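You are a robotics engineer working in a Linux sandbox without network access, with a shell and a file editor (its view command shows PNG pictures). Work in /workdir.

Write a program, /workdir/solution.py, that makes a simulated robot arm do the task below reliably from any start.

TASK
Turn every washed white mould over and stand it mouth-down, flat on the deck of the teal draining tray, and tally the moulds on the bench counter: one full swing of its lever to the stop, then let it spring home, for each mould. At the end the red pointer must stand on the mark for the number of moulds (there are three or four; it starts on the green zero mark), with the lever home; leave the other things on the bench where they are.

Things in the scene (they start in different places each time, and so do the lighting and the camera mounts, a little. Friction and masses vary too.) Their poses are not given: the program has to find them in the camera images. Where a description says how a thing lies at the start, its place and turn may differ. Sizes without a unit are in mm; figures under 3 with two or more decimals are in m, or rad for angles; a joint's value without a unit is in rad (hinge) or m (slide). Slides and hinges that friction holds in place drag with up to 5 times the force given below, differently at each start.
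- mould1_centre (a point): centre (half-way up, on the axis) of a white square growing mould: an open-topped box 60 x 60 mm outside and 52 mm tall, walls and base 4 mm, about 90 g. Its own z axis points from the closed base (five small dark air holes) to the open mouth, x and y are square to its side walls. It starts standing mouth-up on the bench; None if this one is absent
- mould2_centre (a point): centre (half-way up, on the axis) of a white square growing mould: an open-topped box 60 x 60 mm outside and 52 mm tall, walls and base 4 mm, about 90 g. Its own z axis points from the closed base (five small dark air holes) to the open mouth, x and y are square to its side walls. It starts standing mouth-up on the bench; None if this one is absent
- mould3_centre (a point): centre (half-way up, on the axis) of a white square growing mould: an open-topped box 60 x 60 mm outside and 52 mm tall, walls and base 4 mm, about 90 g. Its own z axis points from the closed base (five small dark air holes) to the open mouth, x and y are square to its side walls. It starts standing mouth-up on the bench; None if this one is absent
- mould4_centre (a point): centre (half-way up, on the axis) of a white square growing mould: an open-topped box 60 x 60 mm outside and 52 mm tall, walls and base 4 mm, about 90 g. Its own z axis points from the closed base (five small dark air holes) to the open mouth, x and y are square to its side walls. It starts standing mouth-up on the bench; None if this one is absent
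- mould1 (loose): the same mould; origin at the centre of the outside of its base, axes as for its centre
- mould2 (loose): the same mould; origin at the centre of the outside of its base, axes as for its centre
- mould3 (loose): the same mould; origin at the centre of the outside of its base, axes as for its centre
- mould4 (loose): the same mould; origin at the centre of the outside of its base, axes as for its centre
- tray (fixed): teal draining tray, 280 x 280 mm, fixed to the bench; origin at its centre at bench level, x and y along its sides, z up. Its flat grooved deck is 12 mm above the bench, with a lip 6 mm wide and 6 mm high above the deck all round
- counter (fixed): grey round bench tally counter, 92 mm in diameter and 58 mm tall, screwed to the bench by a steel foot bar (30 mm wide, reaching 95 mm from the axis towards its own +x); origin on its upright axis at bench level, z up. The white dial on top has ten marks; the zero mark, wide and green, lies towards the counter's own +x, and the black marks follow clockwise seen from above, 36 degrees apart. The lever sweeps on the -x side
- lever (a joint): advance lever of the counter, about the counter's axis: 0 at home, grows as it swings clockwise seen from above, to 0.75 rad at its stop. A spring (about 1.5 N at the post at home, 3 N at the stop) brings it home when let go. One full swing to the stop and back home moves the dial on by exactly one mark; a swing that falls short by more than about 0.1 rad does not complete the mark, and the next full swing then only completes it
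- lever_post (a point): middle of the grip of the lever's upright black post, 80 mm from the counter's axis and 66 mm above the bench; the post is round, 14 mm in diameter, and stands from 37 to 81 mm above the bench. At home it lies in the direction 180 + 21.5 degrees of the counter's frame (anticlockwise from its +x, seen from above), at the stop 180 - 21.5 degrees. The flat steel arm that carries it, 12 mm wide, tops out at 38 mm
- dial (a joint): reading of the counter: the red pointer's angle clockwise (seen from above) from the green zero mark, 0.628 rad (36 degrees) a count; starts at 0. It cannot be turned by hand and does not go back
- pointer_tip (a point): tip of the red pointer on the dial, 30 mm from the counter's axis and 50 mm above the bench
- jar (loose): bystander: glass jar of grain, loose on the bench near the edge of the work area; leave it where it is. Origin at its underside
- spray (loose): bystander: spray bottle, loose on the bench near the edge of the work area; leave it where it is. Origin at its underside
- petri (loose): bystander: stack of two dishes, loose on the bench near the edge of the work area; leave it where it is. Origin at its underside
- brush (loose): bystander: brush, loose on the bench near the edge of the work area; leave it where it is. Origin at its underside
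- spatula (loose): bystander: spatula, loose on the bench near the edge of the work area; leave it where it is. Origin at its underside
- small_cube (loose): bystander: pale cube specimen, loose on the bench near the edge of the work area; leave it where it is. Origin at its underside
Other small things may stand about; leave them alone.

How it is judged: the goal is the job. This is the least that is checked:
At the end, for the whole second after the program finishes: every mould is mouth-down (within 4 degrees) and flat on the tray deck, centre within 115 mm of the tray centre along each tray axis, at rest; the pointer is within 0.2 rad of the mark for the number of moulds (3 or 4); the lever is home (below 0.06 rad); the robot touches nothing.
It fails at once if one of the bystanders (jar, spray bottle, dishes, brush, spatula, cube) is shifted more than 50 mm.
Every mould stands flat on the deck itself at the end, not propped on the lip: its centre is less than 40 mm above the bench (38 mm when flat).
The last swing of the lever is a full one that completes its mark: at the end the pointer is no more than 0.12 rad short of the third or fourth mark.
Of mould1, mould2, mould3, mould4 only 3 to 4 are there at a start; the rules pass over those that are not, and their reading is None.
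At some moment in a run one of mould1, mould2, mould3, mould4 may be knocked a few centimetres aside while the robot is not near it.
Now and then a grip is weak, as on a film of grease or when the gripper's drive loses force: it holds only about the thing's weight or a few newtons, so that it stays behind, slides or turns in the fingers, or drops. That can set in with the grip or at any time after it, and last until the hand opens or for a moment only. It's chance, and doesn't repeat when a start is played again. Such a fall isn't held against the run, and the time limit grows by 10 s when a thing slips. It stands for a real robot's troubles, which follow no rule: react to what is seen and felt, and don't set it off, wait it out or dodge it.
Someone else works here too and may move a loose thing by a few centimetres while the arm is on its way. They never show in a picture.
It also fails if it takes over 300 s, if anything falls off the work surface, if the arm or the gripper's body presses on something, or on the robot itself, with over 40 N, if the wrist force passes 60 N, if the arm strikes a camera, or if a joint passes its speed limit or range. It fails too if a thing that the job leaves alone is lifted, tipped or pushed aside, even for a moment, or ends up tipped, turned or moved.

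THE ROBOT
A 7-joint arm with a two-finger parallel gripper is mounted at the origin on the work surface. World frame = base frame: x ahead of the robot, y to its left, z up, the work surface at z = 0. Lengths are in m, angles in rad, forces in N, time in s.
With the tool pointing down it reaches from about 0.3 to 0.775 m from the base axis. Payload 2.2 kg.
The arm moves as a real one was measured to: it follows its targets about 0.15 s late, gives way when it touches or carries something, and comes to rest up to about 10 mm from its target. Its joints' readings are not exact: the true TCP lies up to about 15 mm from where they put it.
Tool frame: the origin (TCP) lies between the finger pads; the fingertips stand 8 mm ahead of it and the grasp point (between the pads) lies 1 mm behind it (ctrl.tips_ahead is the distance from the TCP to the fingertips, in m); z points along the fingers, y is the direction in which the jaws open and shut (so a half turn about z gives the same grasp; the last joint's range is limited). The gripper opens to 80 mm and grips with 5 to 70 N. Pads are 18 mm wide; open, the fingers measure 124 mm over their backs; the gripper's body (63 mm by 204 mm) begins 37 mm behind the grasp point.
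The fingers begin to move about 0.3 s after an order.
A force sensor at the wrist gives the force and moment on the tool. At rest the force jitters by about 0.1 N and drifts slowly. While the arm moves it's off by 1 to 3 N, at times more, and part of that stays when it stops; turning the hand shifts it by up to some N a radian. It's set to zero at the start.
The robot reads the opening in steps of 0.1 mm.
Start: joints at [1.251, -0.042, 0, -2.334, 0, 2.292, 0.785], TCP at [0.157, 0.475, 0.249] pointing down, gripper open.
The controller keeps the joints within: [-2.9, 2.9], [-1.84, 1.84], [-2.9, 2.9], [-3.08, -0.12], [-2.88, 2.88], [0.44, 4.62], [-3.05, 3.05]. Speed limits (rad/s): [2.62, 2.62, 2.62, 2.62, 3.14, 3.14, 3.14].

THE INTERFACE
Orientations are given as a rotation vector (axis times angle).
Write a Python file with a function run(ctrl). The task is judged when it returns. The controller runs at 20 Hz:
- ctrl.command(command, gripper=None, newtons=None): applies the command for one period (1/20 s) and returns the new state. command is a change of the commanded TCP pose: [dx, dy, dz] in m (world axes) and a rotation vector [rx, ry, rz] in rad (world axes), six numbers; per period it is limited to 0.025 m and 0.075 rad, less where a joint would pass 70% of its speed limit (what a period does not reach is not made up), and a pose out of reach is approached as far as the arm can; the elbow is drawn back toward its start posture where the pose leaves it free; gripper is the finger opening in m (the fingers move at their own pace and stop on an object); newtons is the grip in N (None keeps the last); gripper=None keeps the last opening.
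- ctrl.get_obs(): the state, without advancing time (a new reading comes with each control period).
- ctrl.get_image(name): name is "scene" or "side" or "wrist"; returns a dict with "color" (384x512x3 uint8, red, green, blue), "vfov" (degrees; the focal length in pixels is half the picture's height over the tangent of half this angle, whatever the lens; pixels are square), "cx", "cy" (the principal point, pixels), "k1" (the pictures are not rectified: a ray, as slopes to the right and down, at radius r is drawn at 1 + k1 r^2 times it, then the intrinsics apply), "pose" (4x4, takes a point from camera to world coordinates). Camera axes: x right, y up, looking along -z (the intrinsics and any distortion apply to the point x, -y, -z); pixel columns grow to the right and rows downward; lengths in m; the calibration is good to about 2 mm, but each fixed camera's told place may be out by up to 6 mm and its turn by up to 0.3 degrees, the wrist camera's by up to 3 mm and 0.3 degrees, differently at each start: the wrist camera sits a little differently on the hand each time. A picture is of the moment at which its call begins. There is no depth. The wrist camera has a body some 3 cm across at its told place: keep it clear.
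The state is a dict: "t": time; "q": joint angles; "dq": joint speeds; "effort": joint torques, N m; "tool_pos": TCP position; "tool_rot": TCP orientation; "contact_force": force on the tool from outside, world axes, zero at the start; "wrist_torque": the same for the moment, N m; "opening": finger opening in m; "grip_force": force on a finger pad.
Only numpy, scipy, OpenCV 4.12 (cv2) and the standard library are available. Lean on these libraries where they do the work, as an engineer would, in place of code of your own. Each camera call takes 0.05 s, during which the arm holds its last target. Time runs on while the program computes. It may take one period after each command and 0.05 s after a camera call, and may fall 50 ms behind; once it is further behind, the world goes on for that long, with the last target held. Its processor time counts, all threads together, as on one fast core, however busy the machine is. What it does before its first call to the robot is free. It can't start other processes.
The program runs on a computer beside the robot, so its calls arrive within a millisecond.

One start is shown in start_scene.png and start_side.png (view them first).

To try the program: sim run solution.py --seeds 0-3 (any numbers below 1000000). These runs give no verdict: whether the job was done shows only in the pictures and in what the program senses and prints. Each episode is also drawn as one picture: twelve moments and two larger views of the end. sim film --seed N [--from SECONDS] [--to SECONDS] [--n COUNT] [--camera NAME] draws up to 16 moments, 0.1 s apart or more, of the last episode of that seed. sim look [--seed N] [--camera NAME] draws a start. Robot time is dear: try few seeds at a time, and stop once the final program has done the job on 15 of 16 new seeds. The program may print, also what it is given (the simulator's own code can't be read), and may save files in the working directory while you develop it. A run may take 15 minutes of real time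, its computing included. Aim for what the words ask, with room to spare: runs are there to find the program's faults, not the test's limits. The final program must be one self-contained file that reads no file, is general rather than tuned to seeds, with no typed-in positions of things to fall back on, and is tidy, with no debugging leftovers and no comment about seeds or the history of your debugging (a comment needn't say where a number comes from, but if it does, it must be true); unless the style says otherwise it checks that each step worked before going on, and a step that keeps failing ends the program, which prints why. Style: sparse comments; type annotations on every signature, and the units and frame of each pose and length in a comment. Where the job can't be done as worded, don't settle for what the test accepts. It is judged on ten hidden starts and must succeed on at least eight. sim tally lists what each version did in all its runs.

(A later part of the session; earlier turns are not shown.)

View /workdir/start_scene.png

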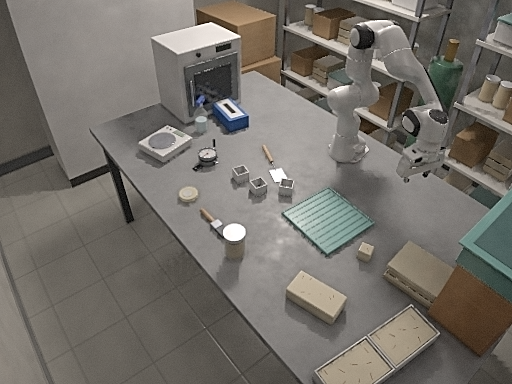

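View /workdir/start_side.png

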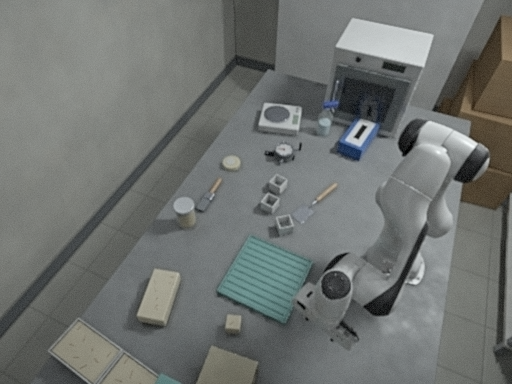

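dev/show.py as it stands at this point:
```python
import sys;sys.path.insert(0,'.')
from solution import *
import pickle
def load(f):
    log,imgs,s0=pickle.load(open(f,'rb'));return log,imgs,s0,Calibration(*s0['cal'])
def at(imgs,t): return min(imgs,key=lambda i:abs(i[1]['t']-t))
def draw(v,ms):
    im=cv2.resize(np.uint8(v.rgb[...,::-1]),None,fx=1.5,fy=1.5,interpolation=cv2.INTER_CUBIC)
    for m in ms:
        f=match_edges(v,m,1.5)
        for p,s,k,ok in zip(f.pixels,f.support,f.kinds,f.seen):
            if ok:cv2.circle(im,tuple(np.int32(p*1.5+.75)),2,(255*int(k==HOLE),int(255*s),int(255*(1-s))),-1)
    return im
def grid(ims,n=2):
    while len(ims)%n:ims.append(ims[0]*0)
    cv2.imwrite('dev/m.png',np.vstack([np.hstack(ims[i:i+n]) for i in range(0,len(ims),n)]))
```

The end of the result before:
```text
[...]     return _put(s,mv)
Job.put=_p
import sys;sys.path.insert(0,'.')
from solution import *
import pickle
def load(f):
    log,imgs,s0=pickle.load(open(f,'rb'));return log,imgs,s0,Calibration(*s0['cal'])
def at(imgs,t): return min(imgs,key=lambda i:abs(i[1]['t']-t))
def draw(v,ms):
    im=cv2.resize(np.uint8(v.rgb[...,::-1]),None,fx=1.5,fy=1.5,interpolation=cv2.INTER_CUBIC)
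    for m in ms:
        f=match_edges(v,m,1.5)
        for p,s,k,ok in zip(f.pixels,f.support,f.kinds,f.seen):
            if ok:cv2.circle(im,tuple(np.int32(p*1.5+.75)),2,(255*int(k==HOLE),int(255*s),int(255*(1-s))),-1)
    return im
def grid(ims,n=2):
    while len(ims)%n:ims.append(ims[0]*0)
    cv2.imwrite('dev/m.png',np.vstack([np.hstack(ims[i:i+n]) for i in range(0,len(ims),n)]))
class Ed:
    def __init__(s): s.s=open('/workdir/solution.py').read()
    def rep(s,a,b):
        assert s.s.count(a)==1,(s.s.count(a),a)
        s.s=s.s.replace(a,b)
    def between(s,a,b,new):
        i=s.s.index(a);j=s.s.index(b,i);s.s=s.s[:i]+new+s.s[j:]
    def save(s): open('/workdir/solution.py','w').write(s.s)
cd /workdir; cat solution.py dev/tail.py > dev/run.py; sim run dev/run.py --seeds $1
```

```bash
cd /workdir; cat > dev/inject3.py <<'E'

_put=Job.put
def _p(s,mv):
    s.n=getattr(s,'n',0)+1
    if s.n==2:
        u=0.123;dx=u-local(s.scene.deck,mv.result[:3,3])[0];mv.set_down=mv.set_down+np.r_[s.scene.deck[:3,0]*dx,0,0];mv.result=make_pose(s.scene.deck[:3,0]*dx)@mv.result;print('INJECT lip',u,mv.result)
    if s.n==3: raise GiveUp('enough')
    return _put(s,mv)
Job.put=_p
_ld=Job.look_down
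def _l(s,*a):
    s.k=getattr(s,'k',0)+1
    if s.k>4: raise GiveUp('enough')
    return _ld(s,*a)
Job.look_down=_l
E
cat solution.py dev/tail.py dev/inject3.py > dev/run.py; sim run dev/run.py --seeds 9
```

```text
seed 9: ran (58.69 s, 5.79 s of it while the program computed)
  peaks (forces smoothed over 0.04 s; joint_speed as a share of its limit): {'wrist_N': 6.04, 'joint_speed': 0.47}; upsets: ['mould1 was moved 22 mm at 25.7 s', 'mould4 knocked at 52.3 s']
  printed:
    cal [ 0.     5.542 -1.32  -1.245 17.857 -5.008 -3.179] [-1.506  1.988 -0.675] tray [0.458 0.283] counter [ 0.468 -0.43 ] [array([ 0.496, -0.034,  0.026]), array([ 0.555, -0.176,  0.026]), array([ 0.635, -0.069,  0.026])]
    [17.4] plan m0 [ 0.49  -0.02   0.037  1.964  0.524] room 16 -> [ 0.459  0.272  0.057  1.594 -1.047] merit 27 cpu 0.13
    [26.6] aim [ 0.963 -0.844  1.513  1.28   0.   ] sc 1.00 cpu 0.34
    [34.1]  feel None 0.04200000000000001 [-0.086 -0.258 -1.052] err [ 1.113  0.096 -2.001 -9.651  1.626  5.227] grip 45.0 0.059739999999999994
    [35.5]  feel 0.02925000000000001 0.043 [-5.823 -4.181  7.815] err [-0.499 -0.299 -1.527 -0.662  0.043 -1.156] grip 45.0 0.059739999999999994
    [37.0] plan m0 [0.458 0.294 0.057 1.594 0.524] room 16 -> [ 0.517  0.349  0.049  1.594 -1.047] merit 31 cpu 0.06
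    [40.2] aim [ 0.529 -1.235  2.278 -6.141 -0.   ] sc 0.92 cpu 0.28
    INJECT lip 0.123 [[ 1.     0.023  0.     0.515]
     [ 0.023 -1.    -0.     0.407]
     [ 0.     0.    -1.     0.038]
     [ 0.     0.     0.     1.   ]]
    [47.5]  feel None 0.04200000000000001 [ 0.429 -0.723 -1.289] err [ 2.419  0.751 -2.539 -9.41  -0.972  1.768] grip 45.0 0.059739999999999994
    [48.5]  feel 0.022500000000000003 0.043 [-1.679 -3.354  4.518] err [ 1.786  1.202 -3.921  0.904 -1.154  0.01 ] grip 45.0 0.059739999999999994
    50 s: the mould did not meet the deck as expected (+9 mm)
    [53.0] detect [] cpu 0.46
    [54.3] detect [] cpu 0.25
    [56.5] detect ['0.90 1@[ 555. -176.   27.] t0', '0.99 1@[615. -81.  28.] t0'] cpu 0.16
    [57.3] detect ['0.92 1@[ 555. -176.   27.] t0', '1.00 1@[615. -81.  27.] t0'] cpu 0.11
    stopped: enough
    /workdir/dev/r_22177834.pkl
seed 9 drawn, picture: /workdir/pics/film_24_9.png
1 run
```

```bash
cd /workdir; cat > dev/t10.py <<'E'
import sys;sys.path.insert(0,'dev')
from show import *
log,imgs,s0,cal=load(sys.argv[1])
ims=[]
for t in map(float,sys.argv[2:]):
    im,o=at(imgs,t);v=View(Shot(im,o['q']),cal);ms=[]
    for sq in bright_squares(v,0.062)[:9]:
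        gs=[seat(v,sq,r,DECK_Z) for r in [(0,0,0),(QUARTER,0,0),(0,QUARTER,0)]]
        s,m=best_fit(v,gs);s2,m2=best_fit(v,gs,0.15)
        print(t,sq[:3,3].round(3),round(s,2),round(s2,2),m2[:3,3].round(3),m2[2,:3].round(2));ms.append(m2)
    ims.append(draw(v,ms[:2]))
grid(ims)
E
OMP_NUM_THREADS=1 python dev/t10.py dev/r_22177834.pkl 52.5 54
```

View /workdir/dev/m.png

```text
52.5 [0.427 0.493 0.062] 0.85 0.88 [0.426 0.494 0.03 ] [-0.    1.    0.01]
52.5 [0.393 0.544 0.062] 0.0 0.0 [0.397 0.547 0.04 ] [-0.04 -0.06  1.  ]
52.5 [0.354 0.242 0.062] 0.0 0.0 [0.354 0.243 0.038] [ 0.04 -0.    1.  ]
52.5 [0.556 0.382 0.062] 0.52 0.61 [0.555 0.386 0.06 ] [-0.99  0.11  0.04]
52.5 [0.378 0.29  0.062] 0.44 0.68 [0.382 0.287 0.036] [0.08 0.99 0.13]
54.0 [0.258 0.138 0.062] 0.0 0.0 [0.26  0.138 0.04 ] [-0.04 -0.    1.  ]
54.0 [0.372 0.199 0.062] 0.56 0.65 [0.373 0.201 0.047] [-1.   -0.09 -0.04]
```

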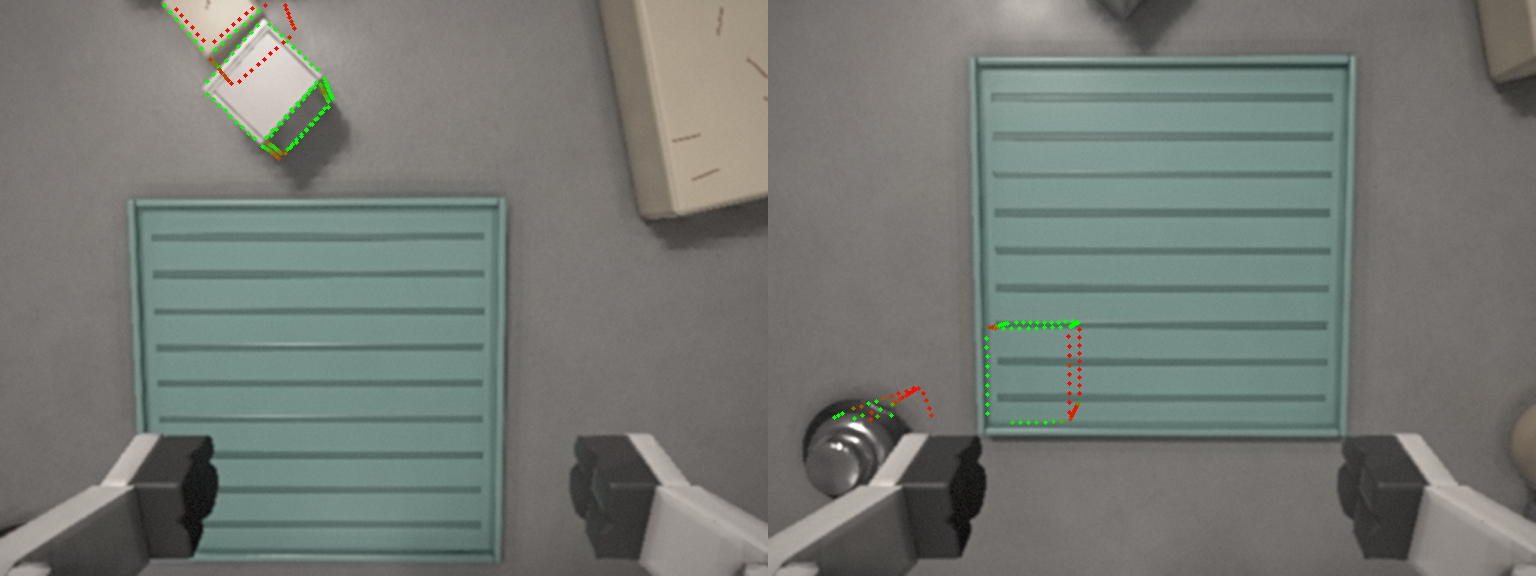

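```bash
cd /workdir; sim film --seed 9 --from 48 --to 54 --n 12; sim look --seed 9; OMP_NUM_THREADS=1 python - <<'E'
import sys;sys.path.insert(0,'dev')
from show import *
log,imgs,s0,cal=load('dev/r_22177834.pkl')
im,o=at(imgs,52.5);print(o['t']);v=View(Shot(im,o['q']),cal)
cv2.imwrite('dev/m.png',cv2.resize(np.uint8(v.rgb[:130,80:260,::-1]),None,fx=5,fy=5,interpolation=cv2.INTER_CUBIC))
E
```

View /workdir/dev/m.png

```text
picture: /workdir/pics/part_0_9.png
picture: /workdir/pics/look_37.png
52.95
```

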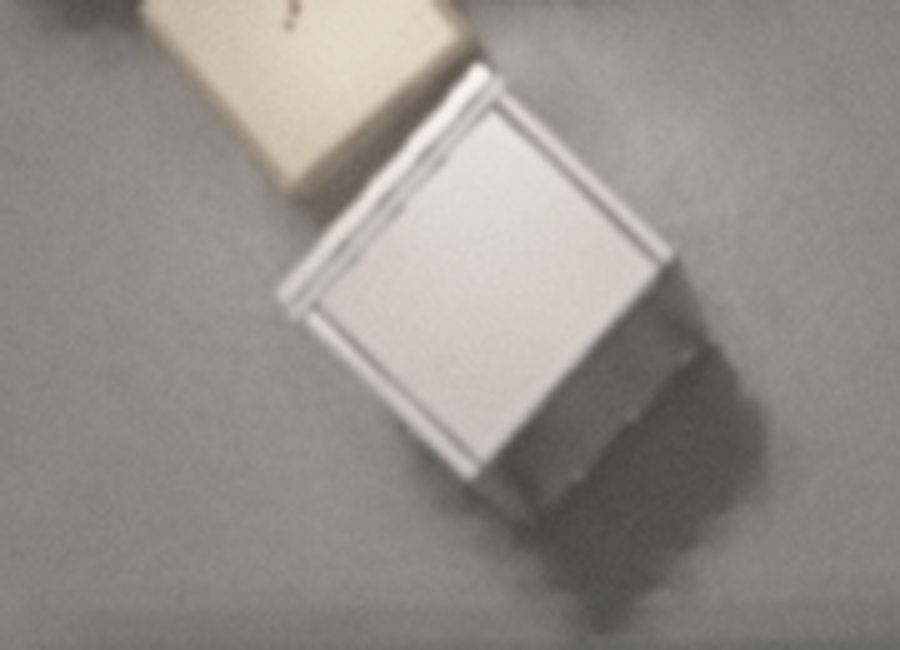

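View /workdir/pics/part_0_9.png

View /workdir/pics/film_24_9.png

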